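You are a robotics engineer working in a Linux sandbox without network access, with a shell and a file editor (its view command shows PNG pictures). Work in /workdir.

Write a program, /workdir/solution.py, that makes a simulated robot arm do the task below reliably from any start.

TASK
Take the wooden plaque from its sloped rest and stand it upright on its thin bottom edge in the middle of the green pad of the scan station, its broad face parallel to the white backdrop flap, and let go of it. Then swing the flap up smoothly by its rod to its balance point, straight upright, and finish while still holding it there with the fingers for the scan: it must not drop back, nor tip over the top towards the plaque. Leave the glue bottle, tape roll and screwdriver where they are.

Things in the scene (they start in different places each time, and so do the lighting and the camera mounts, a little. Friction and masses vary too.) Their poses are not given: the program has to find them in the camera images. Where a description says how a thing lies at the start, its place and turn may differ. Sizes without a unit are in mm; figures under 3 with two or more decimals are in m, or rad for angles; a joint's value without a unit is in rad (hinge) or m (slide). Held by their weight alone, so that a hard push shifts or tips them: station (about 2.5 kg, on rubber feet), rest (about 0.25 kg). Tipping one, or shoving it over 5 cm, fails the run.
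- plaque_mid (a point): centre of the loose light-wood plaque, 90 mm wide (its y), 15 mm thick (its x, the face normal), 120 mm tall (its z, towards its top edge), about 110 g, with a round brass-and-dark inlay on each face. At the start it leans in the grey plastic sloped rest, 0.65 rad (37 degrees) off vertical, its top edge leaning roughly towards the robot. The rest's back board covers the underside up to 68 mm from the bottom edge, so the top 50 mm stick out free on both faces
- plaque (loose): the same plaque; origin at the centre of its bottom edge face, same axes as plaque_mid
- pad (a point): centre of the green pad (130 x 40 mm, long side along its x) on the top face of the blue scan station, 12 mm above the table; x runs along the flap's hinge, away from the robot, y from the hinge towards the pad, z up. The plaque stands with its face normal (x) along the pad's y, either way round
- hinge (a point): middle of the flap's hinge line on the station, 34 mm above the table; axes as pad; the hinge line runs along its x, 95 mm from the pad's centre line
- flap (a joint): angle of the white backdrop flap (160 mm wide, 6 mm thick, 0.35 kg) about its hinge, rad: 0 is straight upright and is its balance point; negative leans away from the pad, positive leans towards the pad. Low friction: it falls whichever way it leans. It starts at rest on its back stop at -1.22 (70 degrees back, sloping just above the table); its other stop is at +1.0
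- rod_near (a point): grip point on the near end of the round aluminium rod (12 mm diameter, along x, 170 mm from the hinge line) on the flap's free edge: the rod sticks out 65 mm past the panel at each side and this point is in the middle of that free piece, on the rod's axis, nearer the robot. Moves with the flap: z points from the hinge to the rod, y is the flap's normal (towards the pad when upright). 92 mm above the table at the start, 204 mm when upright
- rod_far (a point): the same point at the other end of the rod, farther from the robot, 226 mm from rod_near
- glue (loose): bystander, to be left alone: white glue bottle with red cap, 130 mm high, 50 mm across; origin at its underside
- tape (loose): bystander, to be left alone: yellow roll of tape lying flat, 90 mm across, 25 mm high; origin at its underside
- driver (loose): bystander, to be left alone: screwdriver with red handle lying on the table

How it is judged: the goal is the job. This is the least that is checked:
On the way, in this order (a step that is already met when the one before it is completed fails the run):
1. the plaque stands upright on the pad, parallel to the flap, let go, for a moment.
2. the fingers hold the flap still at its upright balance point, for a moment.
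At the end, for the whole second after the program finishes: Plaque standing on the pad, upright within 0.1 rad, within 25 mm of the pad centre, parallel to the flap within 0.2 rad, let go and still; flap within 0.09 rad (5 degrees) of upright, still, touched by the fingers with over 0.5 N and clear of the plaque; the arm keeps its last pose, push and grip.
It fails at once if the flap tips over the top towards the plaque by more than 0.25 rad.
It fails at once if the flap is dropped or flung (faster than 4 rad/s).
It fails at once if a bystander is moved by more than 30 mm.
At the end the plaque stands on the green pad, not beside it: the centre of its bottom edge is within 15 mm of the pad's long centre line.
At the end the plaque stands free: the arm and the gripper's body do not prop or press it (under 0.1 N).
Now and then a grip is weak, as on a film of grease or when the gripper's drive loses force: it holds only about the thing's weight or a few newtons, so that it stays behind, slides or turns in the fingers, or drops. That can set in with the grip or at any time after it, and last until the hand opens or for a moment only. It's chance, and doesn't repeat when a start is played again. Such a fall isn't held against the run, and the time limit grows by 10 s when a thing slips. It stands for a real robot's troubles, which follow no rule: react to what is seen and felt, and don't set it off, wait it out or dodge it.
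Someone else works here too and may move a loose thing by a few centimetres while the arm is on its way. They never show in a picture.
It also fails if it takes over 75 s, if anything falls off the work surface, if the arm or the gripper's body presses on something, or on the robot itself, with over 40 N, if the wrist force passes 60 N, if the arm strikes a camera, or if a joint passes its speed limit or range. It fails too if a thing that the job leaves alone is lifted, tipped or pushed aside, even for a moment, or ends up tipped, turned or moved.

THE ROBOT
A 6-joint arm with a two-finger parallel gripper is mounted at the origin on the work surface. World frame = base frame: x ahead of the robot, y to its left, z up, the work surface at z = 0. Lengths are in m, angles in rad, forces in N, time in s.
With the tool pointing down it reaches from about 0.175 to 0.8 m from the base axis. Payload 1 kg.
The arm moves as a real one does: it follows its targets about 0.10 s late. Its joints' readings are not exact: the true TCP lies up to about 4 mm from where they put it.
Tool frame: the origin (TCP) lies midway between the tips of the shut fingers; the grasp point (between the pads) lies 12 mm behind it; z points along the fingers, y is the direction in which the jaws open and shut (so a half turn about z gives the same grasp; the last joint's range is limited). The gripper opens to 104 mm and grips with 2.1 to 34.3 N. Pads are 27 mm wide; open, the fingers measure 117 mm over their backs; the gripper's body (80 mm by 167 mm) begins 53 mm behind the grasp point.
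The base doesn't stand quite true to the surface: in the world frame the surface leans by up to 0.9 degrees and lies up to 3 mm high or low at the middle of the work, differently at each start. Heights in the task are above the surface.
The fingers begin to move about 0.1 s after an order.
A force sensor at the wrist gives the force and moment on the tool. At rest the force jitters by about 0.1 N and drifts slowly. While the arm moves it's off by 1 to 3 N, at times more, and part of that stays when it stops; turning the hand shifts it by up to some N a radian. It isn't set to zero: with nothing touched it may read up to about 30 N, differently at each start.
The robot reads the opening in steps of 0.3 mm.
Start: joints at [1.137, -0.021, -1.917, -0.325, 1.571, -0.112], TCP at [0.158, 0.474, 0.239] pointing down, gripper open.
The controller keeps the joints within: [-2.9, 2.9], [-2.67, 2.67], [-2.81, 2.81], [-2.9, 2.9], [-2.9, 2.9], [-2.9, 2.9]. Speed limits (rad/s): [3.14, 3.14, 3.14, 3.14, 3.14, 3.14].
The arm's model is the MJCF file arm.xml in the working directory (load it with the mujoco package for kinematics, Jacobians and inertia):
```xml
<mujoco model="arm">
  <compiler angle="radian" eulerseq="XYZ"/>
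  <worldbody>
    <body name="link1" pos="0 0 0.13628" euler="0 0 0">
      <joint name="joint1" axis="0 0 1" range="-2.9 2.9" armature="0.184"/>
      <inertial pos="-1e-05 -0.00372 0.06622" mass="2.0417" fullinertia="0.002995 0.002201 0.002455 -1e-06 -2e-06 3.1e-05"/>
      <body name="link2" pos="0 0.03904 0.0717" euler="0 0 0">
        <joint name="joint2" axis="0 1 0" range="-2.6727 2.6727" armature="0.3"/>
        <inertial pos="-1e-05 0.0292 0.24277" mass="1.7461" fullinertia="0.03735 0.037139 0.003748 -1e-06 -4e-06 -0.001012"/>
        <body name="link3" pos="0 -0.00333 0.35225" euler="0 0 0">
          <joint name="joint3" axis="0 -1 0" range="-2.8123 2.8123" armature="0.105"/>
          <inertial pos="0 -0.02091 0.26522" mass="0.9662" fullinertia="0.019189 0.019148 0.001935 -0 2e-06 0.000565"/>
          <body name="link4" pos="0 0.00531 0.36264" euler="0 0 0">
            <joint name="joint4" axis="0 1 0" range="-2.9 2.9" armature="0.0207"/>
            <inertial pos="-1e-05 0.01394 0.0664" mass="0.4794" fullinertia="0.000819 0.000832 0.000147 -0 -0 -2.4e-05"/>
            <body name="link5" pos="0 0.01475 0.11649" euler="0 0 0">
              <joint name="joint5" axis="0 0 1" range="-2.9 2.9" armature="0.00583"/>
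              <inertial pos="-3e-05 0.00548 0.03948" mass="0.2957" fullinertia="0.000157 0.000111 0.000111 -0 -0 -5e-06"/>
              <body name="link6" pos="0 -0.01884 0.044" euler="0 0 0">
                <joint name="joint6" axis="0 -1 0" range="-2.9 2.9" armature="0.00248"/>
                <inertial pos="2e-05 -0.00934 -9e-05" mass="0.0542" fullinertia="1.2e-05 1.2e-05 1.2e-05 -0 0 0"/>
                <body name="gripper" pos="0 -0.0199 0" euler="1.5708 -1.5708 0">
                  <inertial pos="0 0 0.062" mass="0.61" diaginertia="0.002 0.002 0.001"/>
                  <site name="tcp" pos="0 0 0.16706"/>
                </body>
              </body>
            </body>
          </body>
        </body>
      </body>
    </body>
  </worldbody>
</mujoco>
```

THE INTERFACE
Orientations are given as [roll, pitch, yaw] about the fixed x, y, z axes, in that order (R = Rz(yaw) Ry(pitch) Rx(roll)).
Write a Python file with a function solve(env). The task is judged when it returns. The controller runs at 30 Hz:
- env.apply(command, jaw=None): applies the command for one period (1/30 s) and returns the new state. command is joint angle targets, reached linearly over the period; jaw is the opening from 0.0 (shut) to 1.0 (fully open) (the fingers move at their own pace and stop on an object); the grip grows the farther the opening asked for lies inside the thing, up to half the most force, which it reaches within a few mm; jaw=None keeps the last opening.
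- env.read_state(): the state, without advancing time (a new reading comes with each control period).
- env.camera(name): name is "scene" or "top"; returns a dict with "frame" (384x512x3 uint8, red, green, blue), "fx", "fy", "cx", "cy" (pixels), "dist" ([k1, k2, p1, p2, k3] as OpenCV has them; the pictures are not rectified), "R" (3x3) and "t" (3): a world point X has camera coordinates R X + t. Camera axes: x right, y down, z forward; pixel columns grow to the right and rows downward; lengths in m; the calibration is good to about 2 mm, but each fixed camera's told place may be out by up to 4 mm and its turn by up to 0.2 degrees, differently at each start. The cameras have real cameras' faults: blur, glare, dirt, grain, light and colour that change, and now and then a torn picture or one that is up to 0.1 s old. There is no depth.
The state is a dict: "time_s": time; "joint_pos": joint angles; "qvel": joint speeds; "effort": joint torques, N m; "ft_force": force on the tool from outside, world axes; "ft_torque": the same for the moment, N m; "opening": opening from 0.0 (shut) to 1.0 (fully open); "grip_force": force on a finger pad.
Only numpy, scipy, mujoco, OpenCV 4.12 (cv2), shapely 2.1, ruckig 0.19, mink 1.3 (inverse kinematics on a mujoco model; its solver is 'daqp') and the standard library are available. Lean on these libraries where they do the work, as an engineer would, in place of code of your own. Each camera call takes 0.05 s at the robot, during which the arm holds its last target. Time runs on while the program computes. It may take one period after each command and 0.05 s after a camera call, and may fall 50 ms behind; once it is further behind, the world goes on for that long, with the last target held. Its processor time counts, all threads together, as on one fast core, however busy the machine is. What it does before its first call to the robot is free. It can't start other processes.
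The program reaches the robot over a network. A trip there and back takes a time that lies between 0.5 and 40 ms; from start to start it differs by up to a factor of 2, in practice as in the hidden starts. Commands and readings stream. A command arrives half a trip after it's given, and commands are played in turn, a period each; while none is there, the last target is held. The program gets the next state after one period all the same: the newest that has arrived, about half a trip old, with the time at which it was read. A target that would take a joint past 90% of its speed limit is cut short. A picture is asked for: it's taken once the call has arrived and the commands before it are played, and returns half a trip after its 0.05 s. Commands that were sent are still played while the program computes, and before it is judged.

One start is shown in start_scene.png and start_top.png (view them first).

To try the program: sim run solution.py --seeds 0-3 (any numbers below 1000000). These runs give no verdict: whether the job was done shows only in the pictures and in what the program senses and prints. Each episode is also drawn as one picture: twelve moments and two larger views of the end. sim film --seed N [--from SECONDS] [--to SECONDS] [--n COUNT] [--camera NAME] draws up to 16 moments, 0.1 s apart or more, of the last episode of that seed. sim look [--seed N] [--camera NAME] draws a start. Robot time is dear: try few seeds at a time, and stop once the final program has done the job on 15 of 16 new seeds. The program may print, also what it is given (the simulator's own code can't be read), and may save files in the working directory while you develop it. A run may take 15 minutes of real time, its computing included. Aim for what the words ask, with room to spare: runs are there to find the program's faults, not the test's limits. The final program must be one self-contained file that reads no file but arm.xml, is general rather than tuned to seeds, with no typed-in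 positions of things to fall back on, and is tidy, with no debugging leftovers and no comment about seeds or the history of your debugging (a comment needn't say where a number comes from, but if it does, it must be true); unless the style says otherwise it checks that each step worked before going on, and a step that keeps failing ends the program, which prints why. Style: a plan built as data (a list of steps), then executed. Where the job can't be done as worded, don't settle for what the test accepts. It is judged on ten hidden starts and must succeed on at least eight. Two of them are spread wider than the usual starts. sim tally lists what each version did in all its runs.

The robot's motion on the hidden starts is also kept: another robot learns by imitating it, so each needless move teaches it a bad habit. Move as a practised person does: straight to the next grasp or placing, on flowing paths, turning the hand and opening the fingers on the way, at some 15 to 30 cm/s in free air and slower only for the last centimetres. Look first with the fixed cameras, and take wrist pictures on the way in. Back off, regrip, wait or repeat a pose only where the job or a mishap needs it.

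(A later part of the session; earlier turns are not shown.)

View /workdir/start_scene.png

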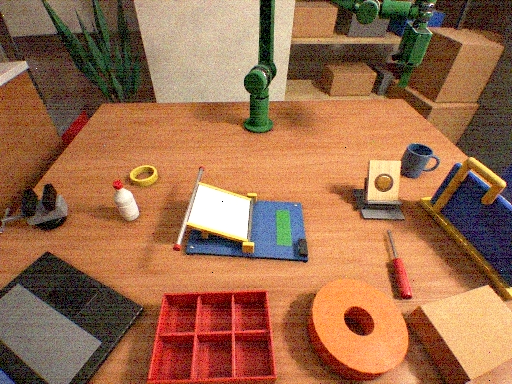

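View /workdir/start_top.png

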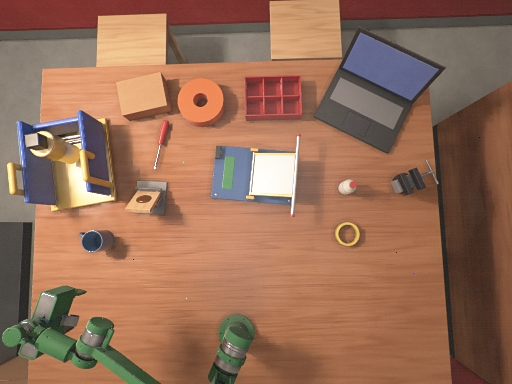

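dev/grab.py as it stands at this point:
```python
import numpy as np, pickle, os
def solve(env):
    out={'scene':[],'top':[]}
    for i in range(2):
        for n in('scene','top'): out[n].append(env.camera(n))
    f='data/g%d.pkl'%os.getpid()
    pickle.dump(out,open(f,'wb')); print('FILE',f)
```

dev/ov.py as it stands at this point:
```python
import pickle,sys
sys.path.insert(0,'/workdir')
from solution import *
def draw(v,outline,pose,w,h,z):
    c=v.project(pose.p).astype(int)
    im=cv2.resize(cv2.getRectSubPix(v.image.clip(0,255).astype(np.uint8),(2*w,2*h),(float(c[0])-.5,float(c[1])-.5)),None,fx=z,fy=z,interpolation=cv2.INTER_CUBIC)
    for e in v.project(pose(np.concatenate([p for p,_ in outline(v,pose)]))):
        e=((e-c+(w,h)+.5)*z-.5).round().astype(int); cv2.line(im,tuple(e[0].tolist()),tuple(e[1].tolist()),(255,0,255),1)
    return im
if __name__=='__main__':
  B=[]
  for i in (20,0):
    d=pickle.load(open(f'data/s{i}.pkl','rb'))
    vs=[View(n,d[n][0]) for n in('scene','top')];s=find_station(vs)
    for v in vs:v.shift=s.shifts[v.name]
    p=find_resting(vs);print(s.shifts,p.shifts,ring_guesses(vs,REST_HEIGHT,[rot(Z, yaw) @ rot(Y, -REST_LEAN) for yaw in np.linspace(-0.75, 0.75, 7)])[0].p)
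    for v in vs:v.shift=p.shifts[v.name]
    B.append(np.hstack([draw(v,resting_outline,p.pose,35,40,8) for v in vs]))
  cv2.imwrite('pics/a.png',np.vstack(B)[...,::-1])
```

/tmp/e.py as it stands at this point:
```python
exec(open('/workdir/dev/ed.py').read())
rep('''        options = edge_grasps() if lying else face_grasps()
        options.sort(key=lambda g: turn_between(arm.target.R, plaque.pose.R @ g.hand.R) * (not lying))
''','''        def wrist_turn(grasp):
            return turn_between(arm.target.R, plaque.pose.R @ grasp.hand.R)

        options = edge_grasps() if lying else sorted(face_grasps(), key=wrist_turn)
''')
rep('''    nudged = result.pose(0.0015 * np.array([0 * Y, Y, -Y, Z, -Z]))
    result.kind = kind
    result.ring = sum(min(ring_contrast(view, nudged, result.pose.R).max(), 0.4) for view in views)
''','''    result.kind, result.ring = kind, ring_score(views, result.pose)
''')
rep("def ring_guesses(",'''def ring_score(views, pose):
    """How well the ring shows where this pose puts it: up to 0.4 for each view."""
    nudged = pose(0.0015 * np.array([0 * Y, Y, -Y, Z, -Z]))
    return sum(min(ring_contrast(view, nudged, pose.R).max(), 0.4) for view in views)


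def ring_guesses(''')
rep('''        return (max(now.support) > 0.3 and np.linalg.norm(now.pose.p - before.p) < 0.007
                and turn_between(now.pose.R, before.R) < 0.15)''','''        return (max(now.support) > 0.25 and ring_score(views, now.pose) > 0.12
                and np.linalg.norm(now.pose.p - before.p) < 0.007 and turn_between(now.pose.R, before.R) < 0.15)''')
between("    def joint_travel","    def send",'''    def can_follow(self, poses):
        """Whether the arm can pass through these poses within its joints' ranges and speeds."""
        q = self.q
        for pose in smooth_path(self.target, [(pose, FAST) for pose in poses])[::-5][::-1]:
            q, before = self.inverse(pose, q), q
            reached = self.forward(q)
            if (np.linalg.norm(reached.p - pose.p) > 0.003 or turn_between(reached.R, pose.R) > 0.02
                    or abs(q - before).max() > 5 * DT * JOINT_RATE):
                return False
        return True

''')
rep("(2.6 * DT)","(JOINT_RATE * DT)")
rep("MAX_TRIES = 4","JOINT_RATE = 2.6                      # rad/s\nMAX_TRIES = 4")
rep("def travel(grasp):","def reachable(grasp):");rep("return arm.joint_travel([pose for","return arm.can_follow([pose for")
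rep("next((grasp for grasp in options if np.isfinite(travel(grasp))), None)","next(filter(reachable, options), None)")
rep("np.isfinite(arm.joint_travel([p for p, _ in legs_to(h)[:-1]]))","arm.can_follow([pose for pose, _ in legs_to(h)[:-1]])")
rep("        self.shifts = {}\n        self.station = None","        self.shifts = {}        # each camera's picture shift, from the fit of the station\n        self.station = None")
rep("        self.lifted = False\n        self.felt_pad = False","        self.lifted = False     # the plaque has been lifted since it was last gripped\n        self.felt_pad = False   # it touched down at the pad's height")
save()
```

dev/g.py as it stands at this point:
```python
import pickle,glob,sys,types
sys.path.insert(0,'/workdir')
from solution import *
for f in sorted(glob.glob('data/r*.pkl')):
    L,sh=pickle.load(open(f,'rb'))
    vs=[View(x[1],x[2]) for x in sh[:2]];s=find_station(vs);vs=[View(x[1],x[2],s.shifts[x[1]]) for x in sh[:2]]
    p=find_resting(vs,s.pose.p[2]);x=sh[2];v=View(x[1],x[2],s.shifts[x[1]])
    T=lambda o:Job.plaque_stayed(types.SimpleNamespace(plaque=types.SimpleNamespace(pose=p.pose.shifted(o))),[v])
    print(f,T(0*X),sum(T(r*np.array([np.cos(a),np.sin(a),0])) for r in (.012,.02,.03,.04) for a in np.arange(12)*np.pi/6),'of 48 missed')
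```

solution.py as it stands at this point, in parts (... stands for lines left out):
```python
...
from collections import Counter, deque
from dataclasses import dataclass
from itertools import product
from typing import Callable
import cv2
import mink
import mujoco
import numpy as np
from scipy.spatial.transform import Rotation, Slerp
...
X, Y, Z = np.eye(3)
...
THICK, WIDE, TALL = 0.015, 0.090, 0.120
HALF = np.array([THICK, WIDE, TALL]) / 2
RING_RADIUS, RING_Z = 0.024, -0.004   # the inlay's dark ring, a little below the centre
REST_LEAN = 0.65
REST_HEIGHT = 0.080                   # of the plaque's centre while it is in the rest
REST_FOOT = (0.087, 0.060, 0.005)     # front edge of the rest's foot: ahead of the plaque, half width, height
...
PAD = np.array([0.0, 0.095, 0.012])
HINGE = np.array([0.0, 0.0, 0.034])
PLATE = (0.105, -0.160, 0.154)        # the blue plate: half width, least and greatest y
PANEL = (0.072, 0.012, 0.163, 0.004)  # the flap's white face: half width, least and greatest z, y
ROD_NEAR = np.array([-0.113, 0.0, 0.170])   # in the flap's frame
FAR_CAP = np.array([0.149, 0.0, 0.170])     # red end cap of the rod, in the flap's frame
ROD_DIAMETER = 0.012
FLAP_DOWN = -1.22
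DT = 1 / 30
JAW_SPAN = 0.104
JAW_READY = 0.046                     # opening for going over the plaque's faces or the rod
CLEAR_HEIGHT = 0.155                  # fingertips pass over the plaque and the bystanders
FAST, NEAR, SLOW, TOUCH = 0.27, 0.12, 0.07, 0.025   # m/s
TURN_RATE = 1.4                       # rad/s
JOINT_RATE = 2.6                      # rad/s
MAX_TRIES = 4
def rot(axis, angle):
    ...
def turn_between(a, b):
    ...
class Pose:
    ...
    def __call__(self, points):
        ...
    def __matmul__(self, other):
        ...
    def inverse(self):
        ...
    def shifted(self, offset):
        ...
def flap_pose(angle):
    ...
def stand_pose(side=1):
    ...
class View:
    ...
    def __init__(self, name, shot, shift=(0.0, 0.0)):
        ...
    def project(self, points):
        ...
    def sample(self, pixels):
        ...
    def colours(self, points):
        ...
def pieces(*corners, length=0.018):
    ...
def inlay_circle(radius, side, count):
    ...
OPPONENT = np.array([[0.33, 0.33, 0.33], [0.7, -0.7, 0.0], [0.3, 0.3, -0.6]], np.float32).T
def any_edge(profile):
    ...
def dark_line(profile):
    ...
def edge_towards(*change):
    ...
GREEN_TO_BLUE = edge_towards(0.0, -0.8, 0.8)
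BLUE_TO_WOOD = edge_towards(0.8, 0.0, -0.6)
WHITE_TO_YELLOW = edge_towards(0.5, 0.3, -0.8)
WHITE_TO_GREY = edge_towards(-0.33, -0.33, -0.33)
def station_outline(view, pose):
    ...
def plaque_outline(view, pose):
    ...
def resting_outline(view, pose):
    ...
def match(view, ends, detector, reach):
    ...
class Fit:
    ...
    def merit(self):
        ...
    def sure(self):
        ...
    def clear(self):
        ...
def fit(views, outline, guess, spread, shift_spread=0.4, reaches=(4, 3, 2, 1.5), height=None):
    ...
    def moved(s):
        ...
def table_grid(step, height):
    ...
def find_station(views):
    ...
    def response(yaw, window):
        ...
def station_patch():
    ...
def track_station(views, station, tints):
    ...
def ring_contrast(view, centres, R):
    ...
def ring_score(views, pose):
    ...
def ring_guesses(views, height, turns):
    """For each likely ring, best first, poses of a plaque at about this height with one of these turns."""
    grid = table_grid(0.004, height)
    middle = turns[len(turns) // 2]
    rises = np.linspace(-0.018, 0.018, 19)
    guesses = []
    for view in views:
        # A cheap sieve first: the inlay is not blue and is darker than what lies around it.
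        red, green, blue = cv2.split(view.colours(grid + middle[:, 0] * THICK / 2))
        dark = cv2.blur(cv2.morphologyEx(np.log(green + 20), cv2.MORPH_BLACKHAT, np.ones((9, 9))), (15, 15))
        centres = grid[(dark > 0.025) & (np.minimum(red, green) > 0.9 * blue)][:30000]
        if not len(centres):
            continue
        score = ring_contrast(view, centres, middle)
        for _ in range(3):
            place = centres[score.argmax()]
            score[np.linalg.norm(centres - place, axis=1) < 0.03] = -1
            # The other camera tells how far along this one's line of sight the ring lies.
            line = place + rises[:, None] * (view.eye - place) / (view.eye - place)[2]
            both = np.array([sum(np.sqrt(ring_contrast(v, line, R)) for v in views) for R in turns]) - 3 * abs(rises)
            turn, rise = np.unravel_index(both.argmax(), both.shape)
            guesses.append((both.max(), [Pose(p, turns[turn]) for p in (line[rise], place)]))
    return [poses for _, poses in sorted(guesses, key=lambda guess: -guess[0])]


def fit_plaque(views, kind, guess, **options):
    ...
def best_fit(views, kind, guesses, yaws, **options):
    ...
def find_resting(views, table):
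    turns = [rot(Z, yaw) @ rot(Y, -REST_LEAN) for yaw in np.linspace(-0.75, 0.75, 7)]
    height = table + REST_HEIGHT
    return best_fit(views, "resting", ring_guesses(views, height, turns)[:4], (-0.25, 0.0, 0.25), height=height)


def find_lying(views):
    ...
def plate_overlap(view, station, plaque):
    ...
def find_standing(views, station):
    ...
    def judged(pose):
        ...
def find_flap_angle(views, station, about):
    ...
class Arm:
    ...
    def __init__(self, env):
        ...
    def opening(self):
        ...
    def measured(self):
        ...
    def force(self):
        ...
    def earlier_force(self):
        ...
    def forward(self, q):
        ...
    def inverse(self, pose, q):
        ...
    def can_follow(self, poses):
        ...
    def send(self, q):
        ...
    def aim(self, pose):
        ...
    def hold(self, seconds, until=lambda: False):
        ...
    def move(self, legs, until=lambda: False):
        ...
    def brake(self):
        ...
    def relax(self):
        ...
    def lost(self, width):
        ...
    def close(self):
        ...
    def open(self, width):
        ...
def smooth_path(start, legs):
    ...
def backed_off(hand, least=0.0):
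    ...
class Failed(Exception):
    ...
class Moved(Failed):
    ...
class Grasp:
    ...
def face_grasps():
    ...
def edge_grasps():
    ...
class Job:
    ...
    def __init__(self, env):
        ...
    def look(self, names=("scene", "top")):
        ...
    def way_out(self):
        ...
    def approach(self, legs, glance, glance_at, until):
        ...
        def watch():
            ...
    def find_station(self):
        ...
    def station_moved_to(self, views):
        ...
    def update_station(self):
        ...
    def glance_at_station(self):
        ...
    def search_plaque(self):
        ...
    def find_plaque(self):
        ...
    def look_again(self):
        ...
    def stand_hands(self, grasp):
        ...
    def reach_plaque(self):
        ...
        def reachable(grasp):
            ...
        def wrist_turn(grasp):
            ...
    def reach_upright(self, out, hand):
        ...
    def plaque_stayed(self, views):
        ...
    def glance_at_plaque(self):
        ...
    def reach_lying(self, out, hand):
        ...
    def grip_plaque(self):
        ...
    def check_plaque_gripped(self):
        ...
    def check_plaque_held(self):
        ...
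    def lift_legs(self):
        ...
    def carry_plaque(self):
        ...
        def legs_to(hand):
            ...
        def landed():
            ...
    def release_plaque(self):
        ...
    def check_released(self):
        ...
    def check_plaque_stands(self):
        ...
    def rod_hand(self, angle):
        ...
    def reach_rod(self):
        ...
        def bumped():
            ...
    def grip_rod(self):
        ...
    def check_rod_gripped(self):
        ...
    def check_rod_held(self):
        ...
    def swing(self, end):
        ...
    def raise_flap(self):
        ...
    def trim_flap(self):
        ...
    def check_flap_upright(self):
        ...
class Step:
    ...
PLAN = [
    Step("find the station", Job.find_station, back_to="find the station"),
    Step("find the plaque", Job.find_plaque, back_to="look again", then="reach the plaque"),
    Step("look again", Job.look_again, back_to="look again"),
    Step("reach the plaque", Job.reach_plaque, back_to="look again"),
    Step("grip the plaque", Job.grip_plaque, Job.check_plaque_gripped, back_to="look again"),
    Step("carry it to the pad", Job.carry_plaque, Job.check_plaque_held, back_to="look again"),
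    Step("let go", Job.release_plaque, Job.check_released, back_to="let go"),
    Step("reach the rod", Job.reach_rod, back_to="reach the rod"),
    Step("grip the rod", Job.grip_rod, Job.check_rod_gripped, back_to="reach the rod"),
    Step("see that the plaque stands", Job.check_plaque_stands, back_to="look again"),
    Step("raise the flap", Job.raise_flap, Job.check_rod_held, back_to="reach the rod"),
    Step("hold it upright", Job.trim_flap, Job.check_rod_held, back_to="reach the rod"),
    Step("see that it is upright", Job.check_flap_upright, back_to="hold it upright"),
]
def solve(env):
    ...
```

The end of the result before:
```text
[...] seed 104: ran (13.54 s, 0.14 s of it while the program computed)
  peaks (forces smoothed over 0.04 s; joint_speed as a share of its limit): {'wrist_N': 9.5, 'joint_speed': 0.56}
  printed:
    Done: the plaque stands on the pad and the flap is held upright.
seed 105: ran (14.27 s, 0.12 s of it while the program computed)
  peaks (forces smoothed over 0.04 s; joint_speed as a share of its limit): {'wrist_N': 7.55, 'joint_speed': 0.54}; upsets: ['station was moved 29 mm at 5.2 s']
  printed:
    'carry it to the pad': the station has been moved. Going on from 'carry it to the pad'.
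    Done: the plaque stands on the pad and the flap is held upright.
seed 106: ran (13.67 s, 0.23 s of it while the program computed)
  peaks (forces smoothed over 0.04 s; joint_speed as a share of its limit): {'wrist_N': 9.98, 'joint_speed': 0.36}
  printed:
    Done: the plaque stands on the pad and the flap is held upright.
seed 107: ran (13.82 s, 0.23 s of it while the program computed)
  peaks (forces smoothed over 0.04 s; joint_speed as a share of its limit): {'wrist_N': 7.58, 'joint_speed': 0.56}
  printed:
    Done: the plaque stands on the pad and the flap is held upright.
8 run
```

```bash
cd /workdir; sim run solution.py --seeds 108-115 | grep -v drawn; python - <<'E'
import cv2,glob,numpy as np
T=[]
for s in range(100,116):
    im=cv2.imread(glob.glob(f'pics/film_*_{s}.png')[0])
    t=np.hstack([im[800:1010,130:470],im[770:980,730:1070]]);cv2.putText(t,str(s),(4,18),0,.6,(0,255,255),2);T.append(t)
for k in (0,1): cv2.imwrite(f'pics/end{k}.png',cv2.resize(np.vstack([np.hstack(T[i:i+2]) for i in range(8*k,8*k+8,2)]),None,fx=1.4,fy=1.4))
E
```

View /workdir/pics/end0.png

View /workdir/pics/end1.png

```text
seed 108: ran (14.59 s, 0.31 s of it while the program computed)
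  peaks (forces smoothed over 0.04 s; joint_speed as a share of its limit): {'wrist_N': 8.79, 'joint_speed': 0.56}; upsets: ['station was moved 27 mm at 5.3 s']
  printed:
    'carry it to the pad': the station has been moved. Going on from 'carry it to the pad'.
    Done: the plaque stands on the pad and the flap is held upright.
seed 109: ran (13.64 s, 0.28 s of it while the program computed)
  peaks (forces smoothed over 0.04 s; joint_speed as a share of its limit): {'wrist_N': 8.68, 'joint_speed': 0.51}
  printed:
    Done: the plaque stands on the pad and the flap is held upright.
seed 110: ran (13.71 s, 0.24 s of it while the program computed)
  peaks (forces smoothed over 0.04 s; joint_speed as a share of its limit): {'wrist_N': 7.16, 'joint_speed': 0.5}
  printed:
    Done: the plaque stands on the pad and the flap is held upright.
seed 111: ran (15.27 s, 1.53 s of it while the program computed)
  peaks (forces smoothed over 0.04 s; joint_speed as a share of its limit): {'wrist_N': 7.4, 'joint_speed': 0.43}
  printed:
    'find the plaque': the plaque does not show in the pictures. Going on from 'look again'.
    Done: the plaque stands on the pad and the flap is held upright.
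seed 112: ran (13.61 s, 0.12 s of it while the program computed)
  peaks (forces smoothed over 0.04 s; joint_speed as a share of its limit): {'wrist_N': 10.15, 'joint_speed': 0.46}
  printed:
    Done: the plaque stands on the pad and the flap is held upright.
seed 113: ran (13.48 s, 0.18 s of it while the program computed)
  peaks (forces smoothed over 0.04 s; joint_speed as a share of its limit): {'wrist_N': 8.08, 'joint_speed': 0.45}
  printed:
    Done: the plaque stands on the pad and the flap is held upright.
seed 114: ran (13.74 s, 0.24 s of it while the program computed)
  peaks (forces smoothed over 0.04 s; joint_speed as a share of its limit): {'wrist_N': 6.44, 'joint_speed': 0.58}
  printed:
    Done: the plaque stands on the pad and the flap is held upright.
seed 115: ran (13.72 s, 0.29 s of it while the program computed)
  peaks (forces smoothed over 0.04 s; joint_speed as a share of its limit): {'wrist_N': 7.05, 'joint_speed': 0.58}
  printed:
    Done: the plaque stands on the pad and the flap is held upright.
8 run
```

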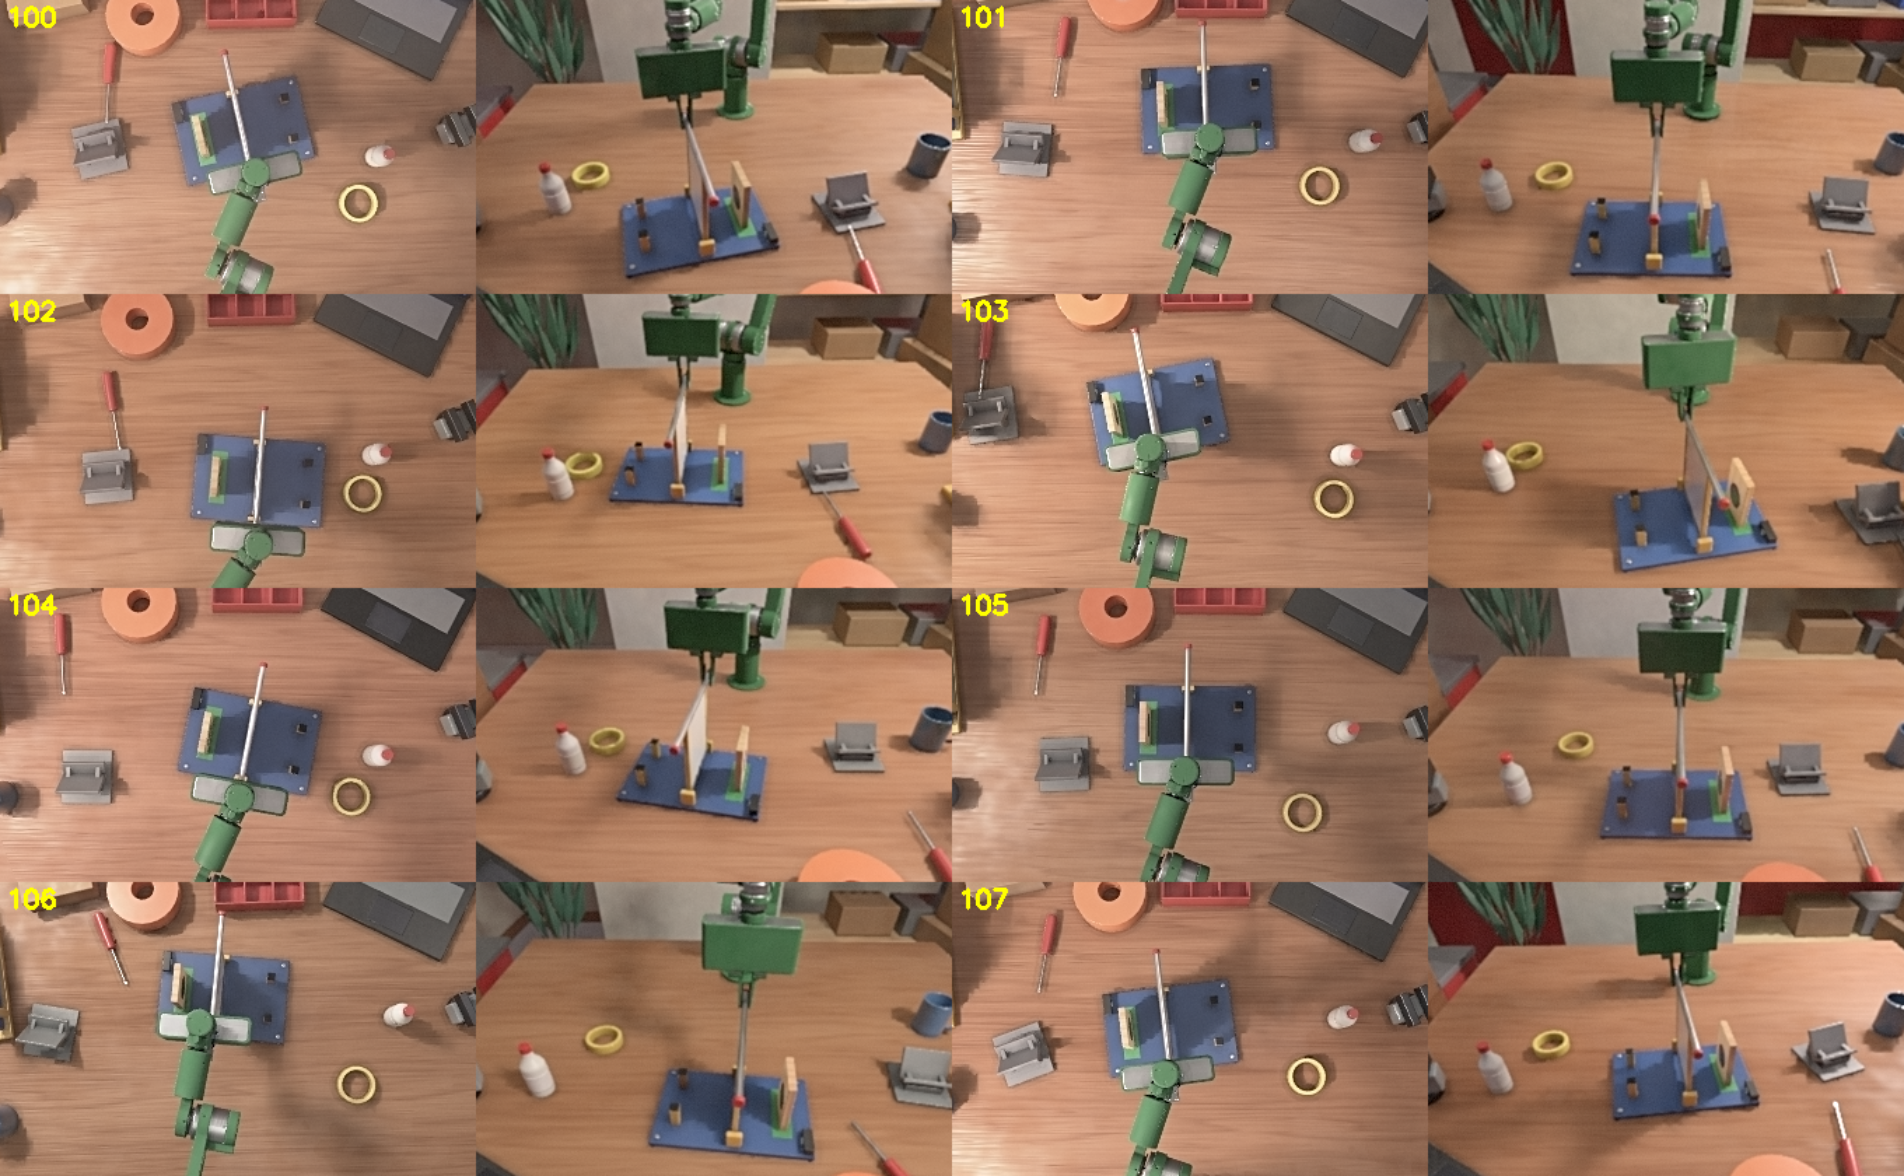

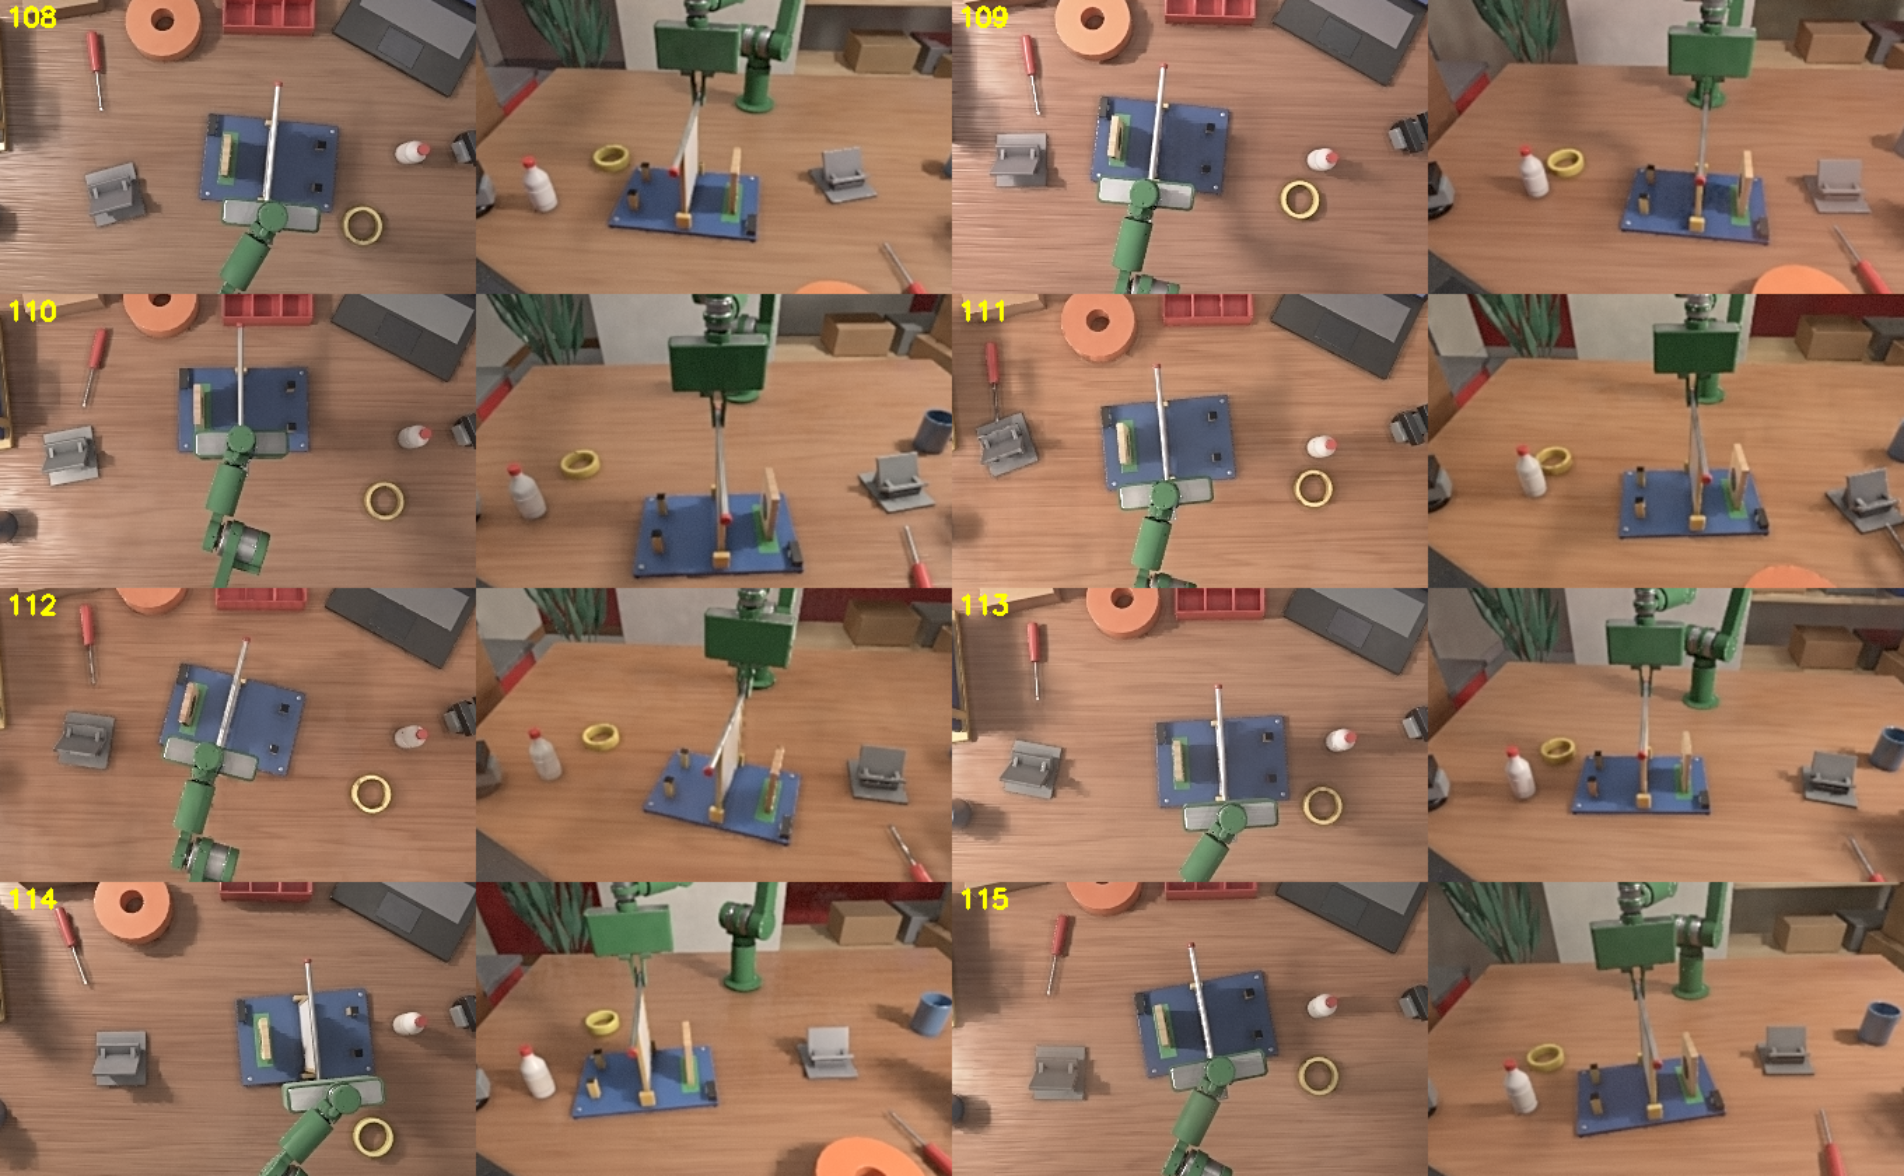

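```bash
cd /workdir; export OMP_NUM_THREADS=1 OPENBLAS_NUM_THREADS=1; sim run dev/grab.py --seeds 111 | awk '/FILE/{system("mv "$2" data/s111.pkl")}'; cat > dev/q.py <<'E'
import pickle,sys
sys.path.insert(0,'/workdir');sys.path.insert(0,'/workdir/dev')
from solution import *
from ov import draw
np.set_printoptions(precision=3,suppress=True)
d=pickle.load(open('data/s111.pkl','rb'));B=[]
for k in (0,1):
    vs=[View(n,d[n][k]) for n in('scene','top')];s=find_station(vs)
    for v in vs:v.shift=s.shifts[v.name]
    p=find_resting(vs,s.pose.p[2]);print(s.support,s.shifts,p and (p.pose.p,p.support,p.ring))
    turns=[rot(Z, yaw) @ rot(Y, -REST_LEAN) for yaw in np.linspace(-0.75, 0.75, 7)]
    for g in ring_guesses(vs,.08,turns): 
        f=fit_plaque(vs,'resting',g[0],height=.08);print('  ',g[0].p,f.pose.p,np.array(f.support),f.ring)
    B.append(np.hstack([d[n][k]['frame'] for n in('scene','top')]))
cv2.imwrite('pics/a.png',cv2.resize(np.vstack(B)[...,::-1],None,fx=1.7,fy=1.7))
E
python dev/q.py; sim tally | tail -4
```

View /workdir/pics/a.png

```text
[np.float64(0.8603040849974821), np.float64(0.6972055139175607)] {'scene': array([ 0.576, -0.191]), 'top': array([ 0.845, -0.403])} None
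   [0.158 0.61  0.08 ] [0.157 0.612 0.081] [0.039 0.194] 0.044826686
   [ 0.494 -0.37   0.08 ] [ 0.493 -0.373  0.078] [0.15  0.018] 0.057219997
   [0.622 0.31  0.08 ] [0.62  0.31  0.078] [0.196 0.039] 0.08418055
   [0.75  0.614 0.08 ] [0.751 0.625 0.08 ] [0.021 0.193] 0.0
   [0.405 0.44  0.082] [0.406 0.44  0.08 ] [0.102 0.056] 0.034924895
   [0.798 0.102 0.08 ] [0.798 0.103 0.08 ] [0.071 0.098] 0.024591729
[np.float64(0.8595751944056265), np.float64(0.6984710486632264)] {'scene': array([ 0.582, -0.206]), 'top': array([ 0.851, -0.408])} None
   [0.158 0.61  0.08 ] [0.158 0.611 0.082] [0.046 0.18 ] 0.05725415
   [ 0.494 -0.37   0.08 ] [ 0.494 -0.372  0.079] [0.154 0.019] 0.059872285
   [0.62  0.312 0.078] [0.62  0.31  0.078] [0.193 0.041] 0.08400875
   [0.75  0.614 0.08 ] [0.75  0.613 0.08 ] [0.022 0.235] 0.024048574
   [0.405 0.44  0.082] [0.405 0.44  0.08 ] [0.109 0.055] 0.03662008
   [0.798 0.102 0.08 ] [0.798 0.103 0.08 ] [0.071 0.095] 0.025182158
version 3, dev/probe.py: 2 runs, on seeds 0-1; peak wrist force 17 N, highest fall 0 mm, largest shift of a thing to be left alone 2 mm
version 4, dev/h.py: 28 runs, on seeds 11,17,20-21,30-43,45; peak wrist force 42 N, highest fall 63 mm, largest shift of a thing to be left alone 3 mm
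version 5, dev/h2.py: 1 runs, on seeds 44; peak wrist force 8 N, highest fall 0 mm, largest shift of a thing to be left alone 0 mm
version 6, solution.py as it stands: 16 runs, on seeds 100-115; peak wrist force 10 N, highest fall 0 mm, largest shift of a thing to be left alone 5 mm
```

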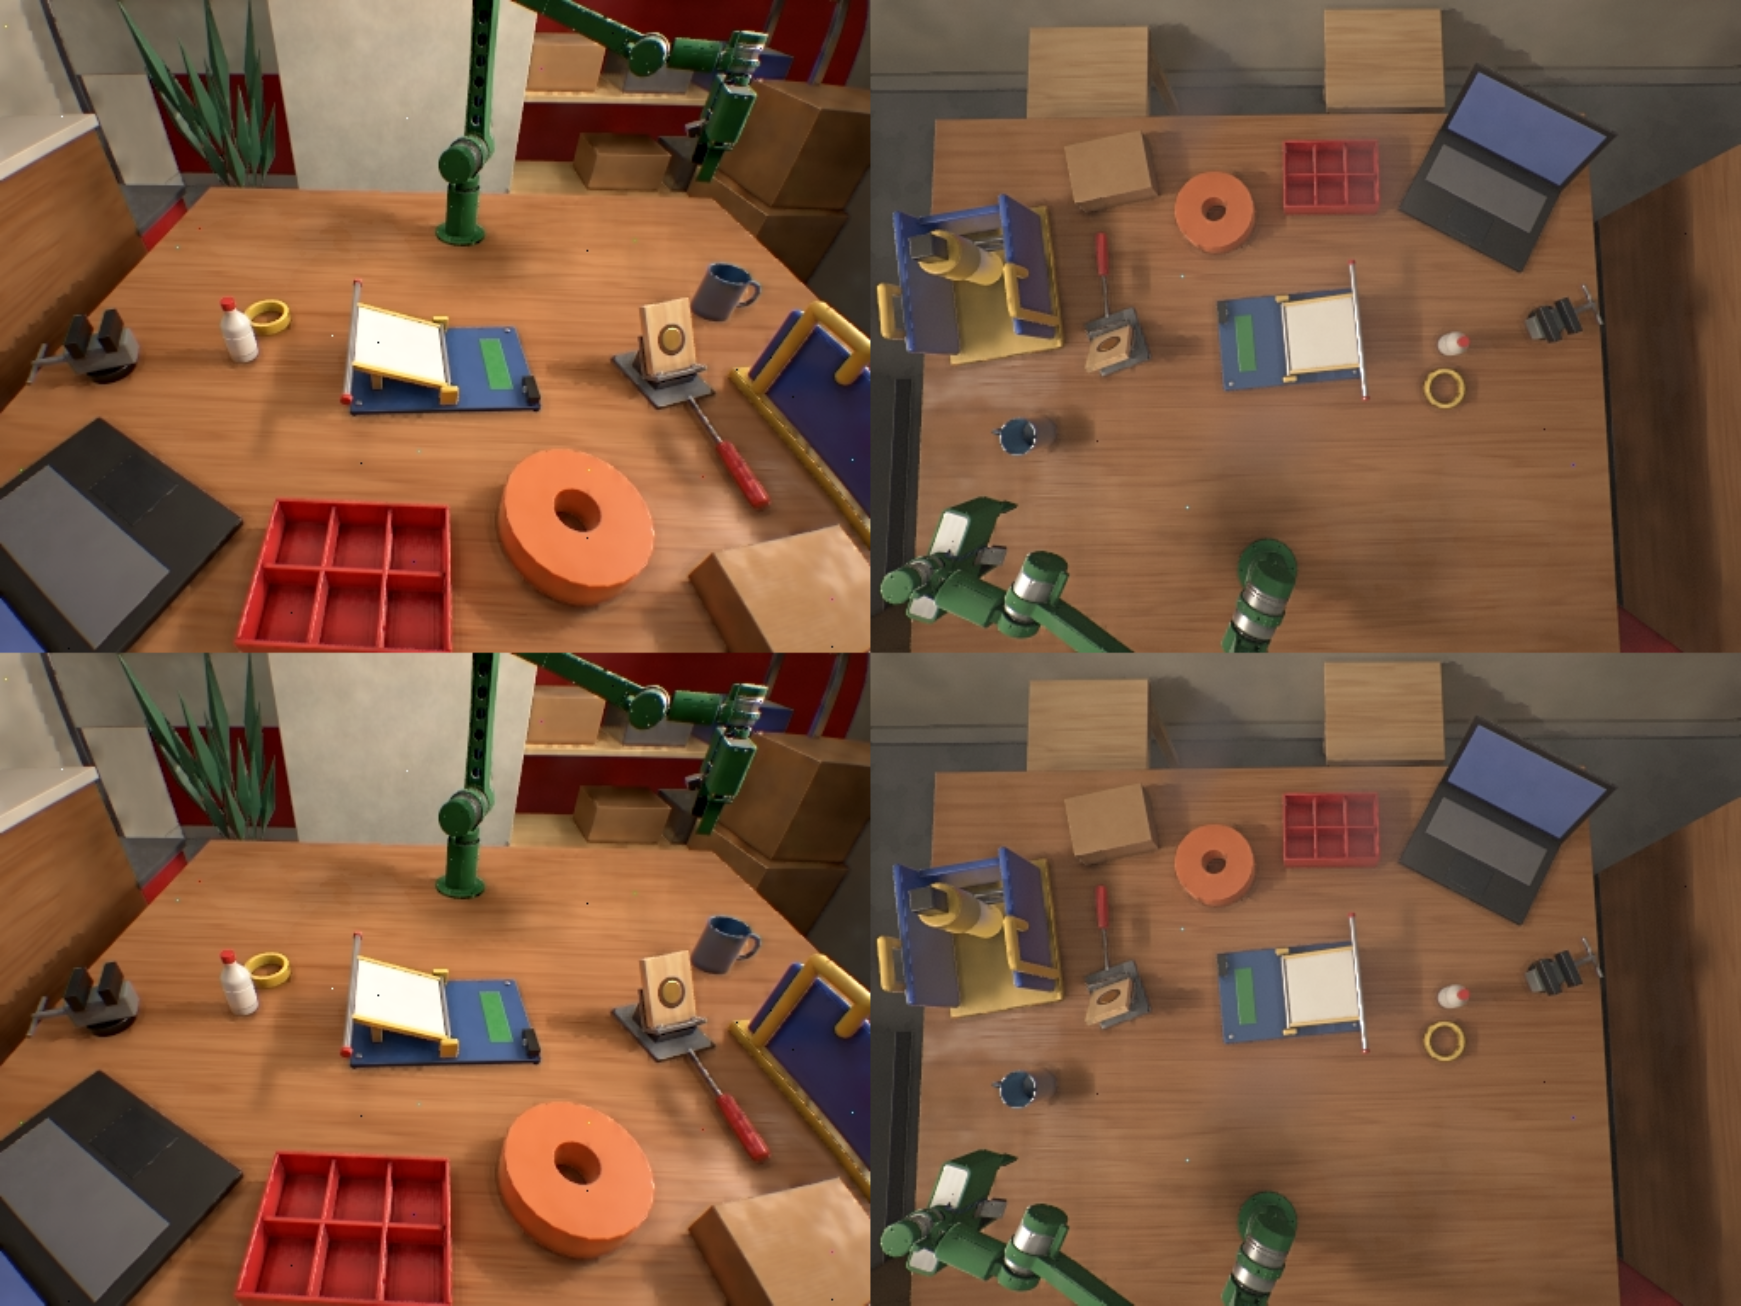

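```bash
cd /workdir; sim tally; for s in 100 102 103 111; do sim film --seed $s --from 0 --to 13 --n 2 --camera top; done; python -c "
import cv2,glob
for f in sorted(glob.glob('pics/part_*_1??.png')): print(f,cv2.imread(f).shape)"
```

```text
version 1, dev/grab.py: 4 runs, on seeds 0-3; peak wrist force 0 N, highest fall 0 mm, largest shift of a thing to be left alone 0 mm
version 2, dev/grab.py: 13 runs, on seeds 10-21,111; peak wrist force 0 N, highest fall 0 mm, largest shift of a thing to be left alone 0 mm
version 3, dev/probe.py: 2 runs, on seeds 0-1; peak wrist force 17 N, highest fall 0 mm, largest shift of a thing to be left alone 2 mm
version 4, dev/h.py: 28 runs, on seeds 11,17,20-21,30-43,45; peak wrist force 42 N, highest fall 63 mm, largest shift of a thing to be left alone 3 mm
version 5, dev/h2.py: 1 runs, on seeds 44; peak wrist force 8 N, highest fall 0 mm, largest shift of a thing to be left alone 0 mm
version 6, solution.py as it stands: 16 runs, on seeds 100-115; peak wrist force 10 N, highest fall 0 mm, largest shift of a thing to be left alone 5 mm
picture: /workdir/pics/part_3_100.png
picture: /workdir/pics/part_4_102.png
picture: /workdir/pics/part_5_103.png
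picture: /workdir/pics/part_6_111.png
pics/part_3_100.png (450, 1200, 3)
pics/part_4_102.png (450, 1200, 3)
pics/part_5_103.png (450, 1200, 3)
pics/part_6_111.png (450, 1200, 3)
```

```bash
cd /workdir; for s in 101 104 105 106 107 108 109 110 112 113 114 115; do sim film --seed $s --from 0 --to 13 --n 2 --camera top >/dev/null; done; python -c "
import cv2,glob,numpy as np
T=[]
for s in range(100,116):
    im=cv2.imread(glob.glob(f'pics/part_*_{s}.png')[0]);a,b=im[:,:600],im[:,600:]
    g=lambda x:cv2.cvtColor(x,6)
    t=np.dstack([g(a),g(a),g(b)])[110:340,60:520];t=np.ascontiguousarray(t);cv2.putText(t,str(s),(4,18),0,.6,(0,255,255),2);T.append(t)
cv2.imwrite('pics/a.png',np.vstack([np.hstack(T[i:i+4]) for i in range(0,16,4)]))"
```

View /workdir/pics/a.png

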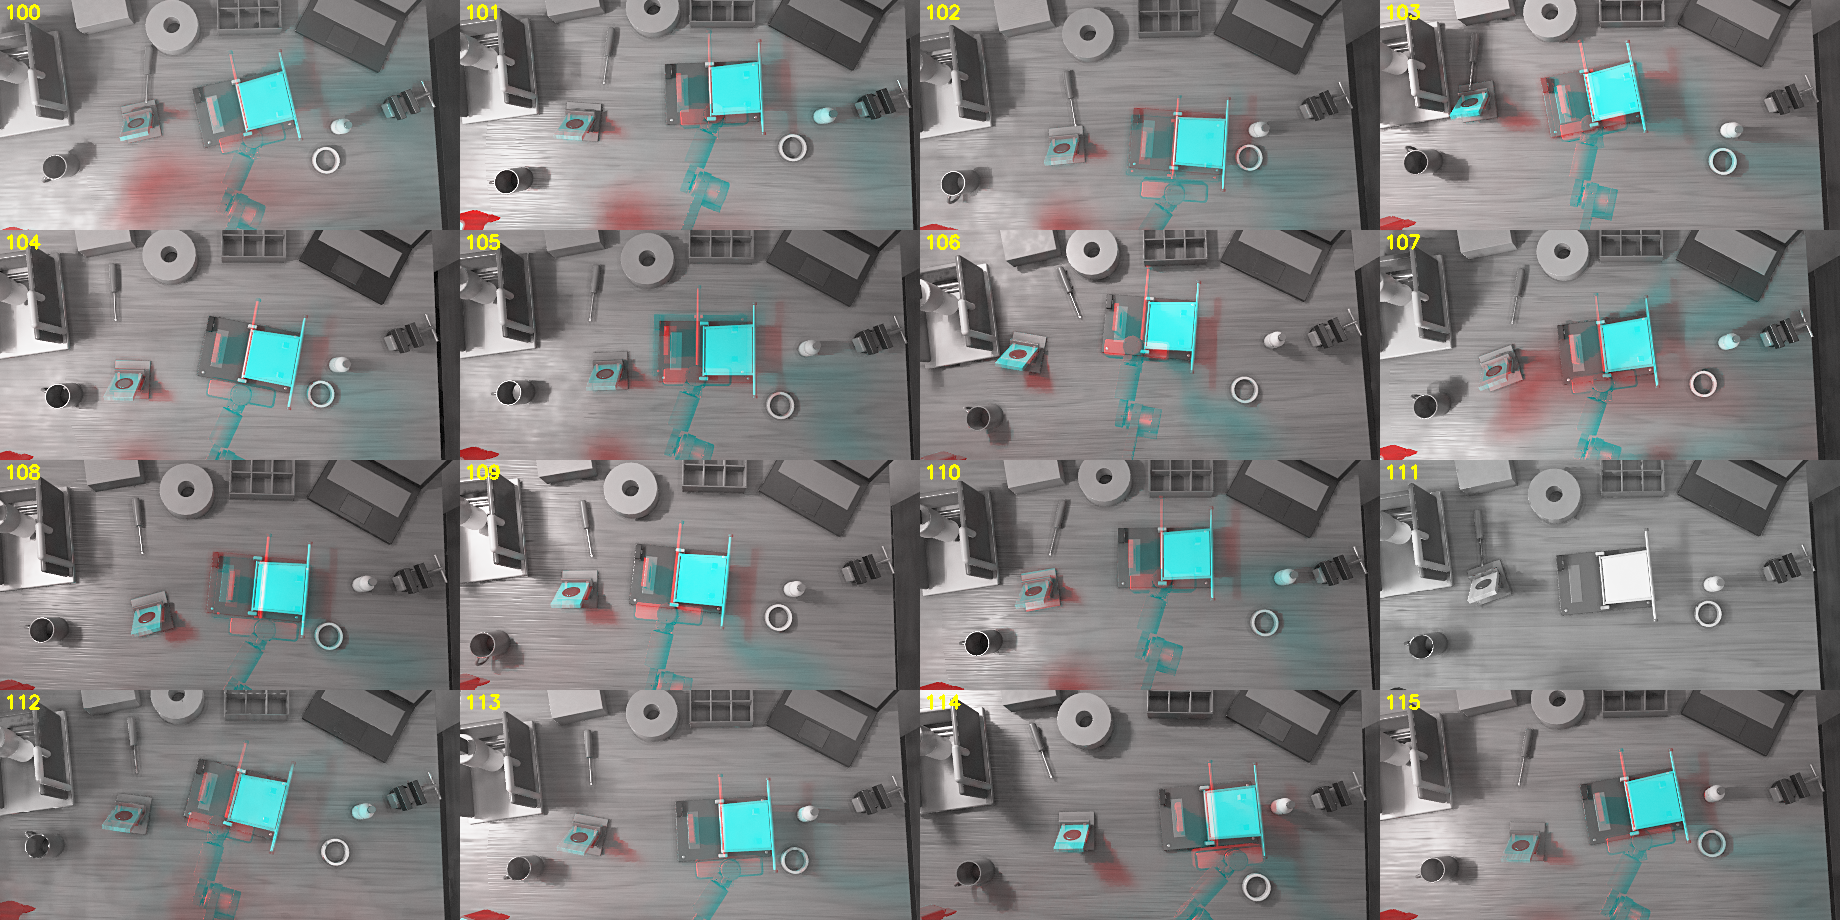

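```bash
cd /workdir; export OMP_NUM_THREADS=1 OPENBLAS_NUM_THREADS=1; cat > /tmp/e.py <<'E'
exec(open('/workdir/dev/ed.py').read())
rep("        score = ring_contrast(view, centres, middle)\n","        score = np.max([ring_contrast(view, centres, R) for R in turns[::2]], 0)\n")
rep("        for _ in range(3):\n            place","        for _ in range(4):\n            place")
rep("ring_guesses(views, height, turns)[:4]","ring_guesses(views, height, turns)[:6]")
rep("np.linspace(-0.75, 0.75, 7)","np.linspace(-0.6, 0.6, 9)")
save()
E
python /tmp/e.py; cat > dev/q2.py <<'E'
import pickle,sys,glob,time
sys.path.insert(0,'/workdir')
from solution import *
np.set_printoptions(precision=3,suppress=True)
for f in sorted(glob.glob('data/s*.pkl')+glob.glob('data/r*.pkl')):
    d=pickle.load(open(f,'rb'));sh={n:d[n][0] for n in('scene','top')} if 'data/s' in f else {x[1]:x[2] for x in d[1][:2]}
    s=find_station([View(n,c) for n,c in sh.items()]);vs=[View(n,c,s.shifts[n]) for n,c in sh.items()]
    t=time.process_time();p=find_resting(vs,s.pose.p[2]);t=time.process_time()-t
    out=[]
    for k in (0,1):   # one camera blinded
        w=[View(n,dict(c,frame=c['frame']*0+128) if i==k else c,s.shifts[n]) for i,(n,c) in enumerate(sh.items())];q=find_resting(w,s.pose.p[2]);out.append(q and round(1e3*np.linalg.norm(q.pose.p-p.pose.p),1).item())
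    print(f,p.pose.p,'yaw %.2f ring %.2f t %.2f'%(np.arctan2(-p.pose.R[0,1],p.pose.R[1,1]),p.ring,t),np.array(p.support),out)
E
python dev/q2.py; python - <<'E'
import cv2,glob,numpy as np
for s in range(100,116):
    im=cv2.imread(glob.glob(f'pics/part_*_{s}.png')[0]).astype(np.float32);o=[]
    for name,(x0,x1,y0,y1),fn in (('driver',(160,250,120,250),lambda b,g,r:(r-g)/(r+g+b+1)>.3),('glue',(370,460,190,270),lambda b,g,r:(r-g)/(r+g+b+1)>.22),('tape',(350,450,230,320),lambda b,g,r:(g>.85*r)&(b<.65*g))):
        c=[]
        for k in (0,600):
            m=fn(*cv2.split(im[y0:y1,x0+k:x1+k])).astype(np.uint8);n,l,st,ce=cv2.connectedComponentsWithStats(m)
            c.append(ce[1+st[1:,4].argmax()] if n>1 else np.full(2,np.nan))
        o.append('%s %.1f'%(name,np.linalg.norm(c[0]-c[1])*3.3))
    print(s,o)
E
```

```text
data/r11990.pkl [0.427 0.374 0.075] yaw -0.08 ring 0.59 t 0.65 [0.66  0.715] [3.8, 8.6]
data/r14086.pkl [0.438 0.221 0.084] yaw 0.12 ring 0.65 t 1.00 [0.704 0.617] [1.7, 10.2]
data/r2070.pkl [0.465 0.325 0.08 ] yaw 0.30 ring 0.60 t 0.93 [0.756 0.595] [1.5, 8.8]
data/r3294.pkl [0.488 0.262 0.081] yaw 0.28 ring 0.57 t 0.75 [0.776 0.642] [None, 5.5]
data/r4830.pkl [0.378 0.374 0.072] yaw -0.24 ring 0.66 t 0.78 [0.658 0.69 ] [5.2, 9.8]
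data/r692.pkl [0.472 0.248 0.083] yaw -0.14 ring 0.71 t 0.68 [0.537 0.548] [3.5, 10.7]
data/r7727.pkl [0.488 0.262 0.081] yaw 0.28 ring 0.57 t 0.67 [0.776 0.642] [None, 5.5]
data/r9047.pkl [0.357 0.393 0.086] yaw 0.22 ring 0.51 t 0.67 [0.763 0.685] [3.5, 8.4]
data/r9048.pkl [0.494 0.252 0.083] yaw -0.12 ring 0.65 t 0.59 [0.587 0.574] [1.5, 5.3]
data/s0.pkl [0.503 0.341 0.089] yaw 0.19 ring 0.59 t 0.79 [0.672 0.567] [5.8, 11.0]
data/s1.pkl [0.441 0.215 0.08 ] yaw -0.02 ring 0.71 t 0.69 [0.718 0.711] [2.2, 6.5]
data/s10.pkl [0.427 0.252 0.084] yaw 0.25 ring 0.66 t 0.67 [0.706 0.662] [4.3, 9.5]
data/s11.pkl [0.435 0.212 0.077] yaw -0.21 ring 0.62 t 0.51 [0.799 0.611] [0.7, 8.4]
data/s111.pkl [0.503 0.332 0.08 ] yaw 0.34 ring 0.55 t 0.65 [0.745 0.617] [None, 2.0]
data/s12.pkl [0.521 0.257 0.078] yaw -0.22 ring 0.62 t 0.73 [0.81  0.691] [2.1, 2.9]
data/s13.pkl [0.442 0.279 0.082] yaw -0.29 ring 0.60 t 0.89 [0.731 0.553] [2.5, 11.2]
data/s14.pkl [0.443 0.214 0.081] yaw 0.18 ring 0.65 t 1.07 [0.798 0.691] [0.3, 1.1]
data/s15.pkl [0.506 0.247 0.083] yaw -0.04 ring 0.56 t 0.61 [0.702 0.576] [None, 7.8]
data/s16.pkl [0.477 0.292 0.08 ] yaw 0.26 ring 0.58 t 0.81 [0.742 0.615] [None, 2.5]
data/s17.pkl [0.478 0.313 0.084] yaw 0.09 ring 0.63 t 0.63 [0.548 0.582] [4.3, 13.2]
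data/s18.pkl [0.435 0.219 0.08 ] yaw 0.09 ring 0.57 t 0.64 [0.732 0.658] [None, 3.0]
data/s19.pkl [0.473 0.223 0.082] yaw 0.07 ring 0.63 t 0.81 [0.7   0.444] [2.9, 8.9]
data/s2.pkl [0.481 0.32  0.084] yaw -0.26 ring 0.72 t 0.99 [0.601 0.699] [6.4, 15.9]
data/s20.pkl [0.439 0.258 0.077] yaw 0.36 ring 0.56 t 0.66 [0.771 0.555] [None, 2.1]
data/s21.pkl [0.409 0.219 0.083] yaw -0.17 ring 0.70 t 0.67 [0.412 0.553] [0.2, 1.2]
data/s3.pkl [0.404 0.362 0.08 ] yaw -0.19 ring 0.68 t 0.72 [0.639 0.698] [1.5, 9.1]
100 ['driver 15.9', 'glue nan', 'tape 0.0']
101 ['driver 0.0', 'glue 1.8', 'tape nan']
102 ['driver 39.9', 'glue 0.0', 'tape nan']
103 ['driver 11.2', 'glue 0.4', 'tape nan']
104 ['driver 0.3', 'glue 0.0', 'tape nan']
105 ['driver 1.5', 'glue 0.0', 'tape nan']
106 ['driver 35.1', 'glue 0.0', 'tape nan']
107 ['driver 2.1', 'glue 3.3', 'tape nan']
108 ['driver 0.0', 'glue 0.6', 'tape nan']
109 ['driver 0.4', 'glue 0.0', 'tape nan']
110 ['driver 0.3', 'glue 1.4', 'tape nan']
111 ['driver 0.0', 'glue 0.0', 'tape nan']
112 ['driver 0.0', 'glue 0.6', 'tape nan']
113 ['driver 0.2', 'glue 0.3', 'tape nan']
114 ['driver 1.0', 'glue 0.2', 'tape 86.9']
115 ['driver 0.7', 'glue 0.0', 'tape nan']
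```

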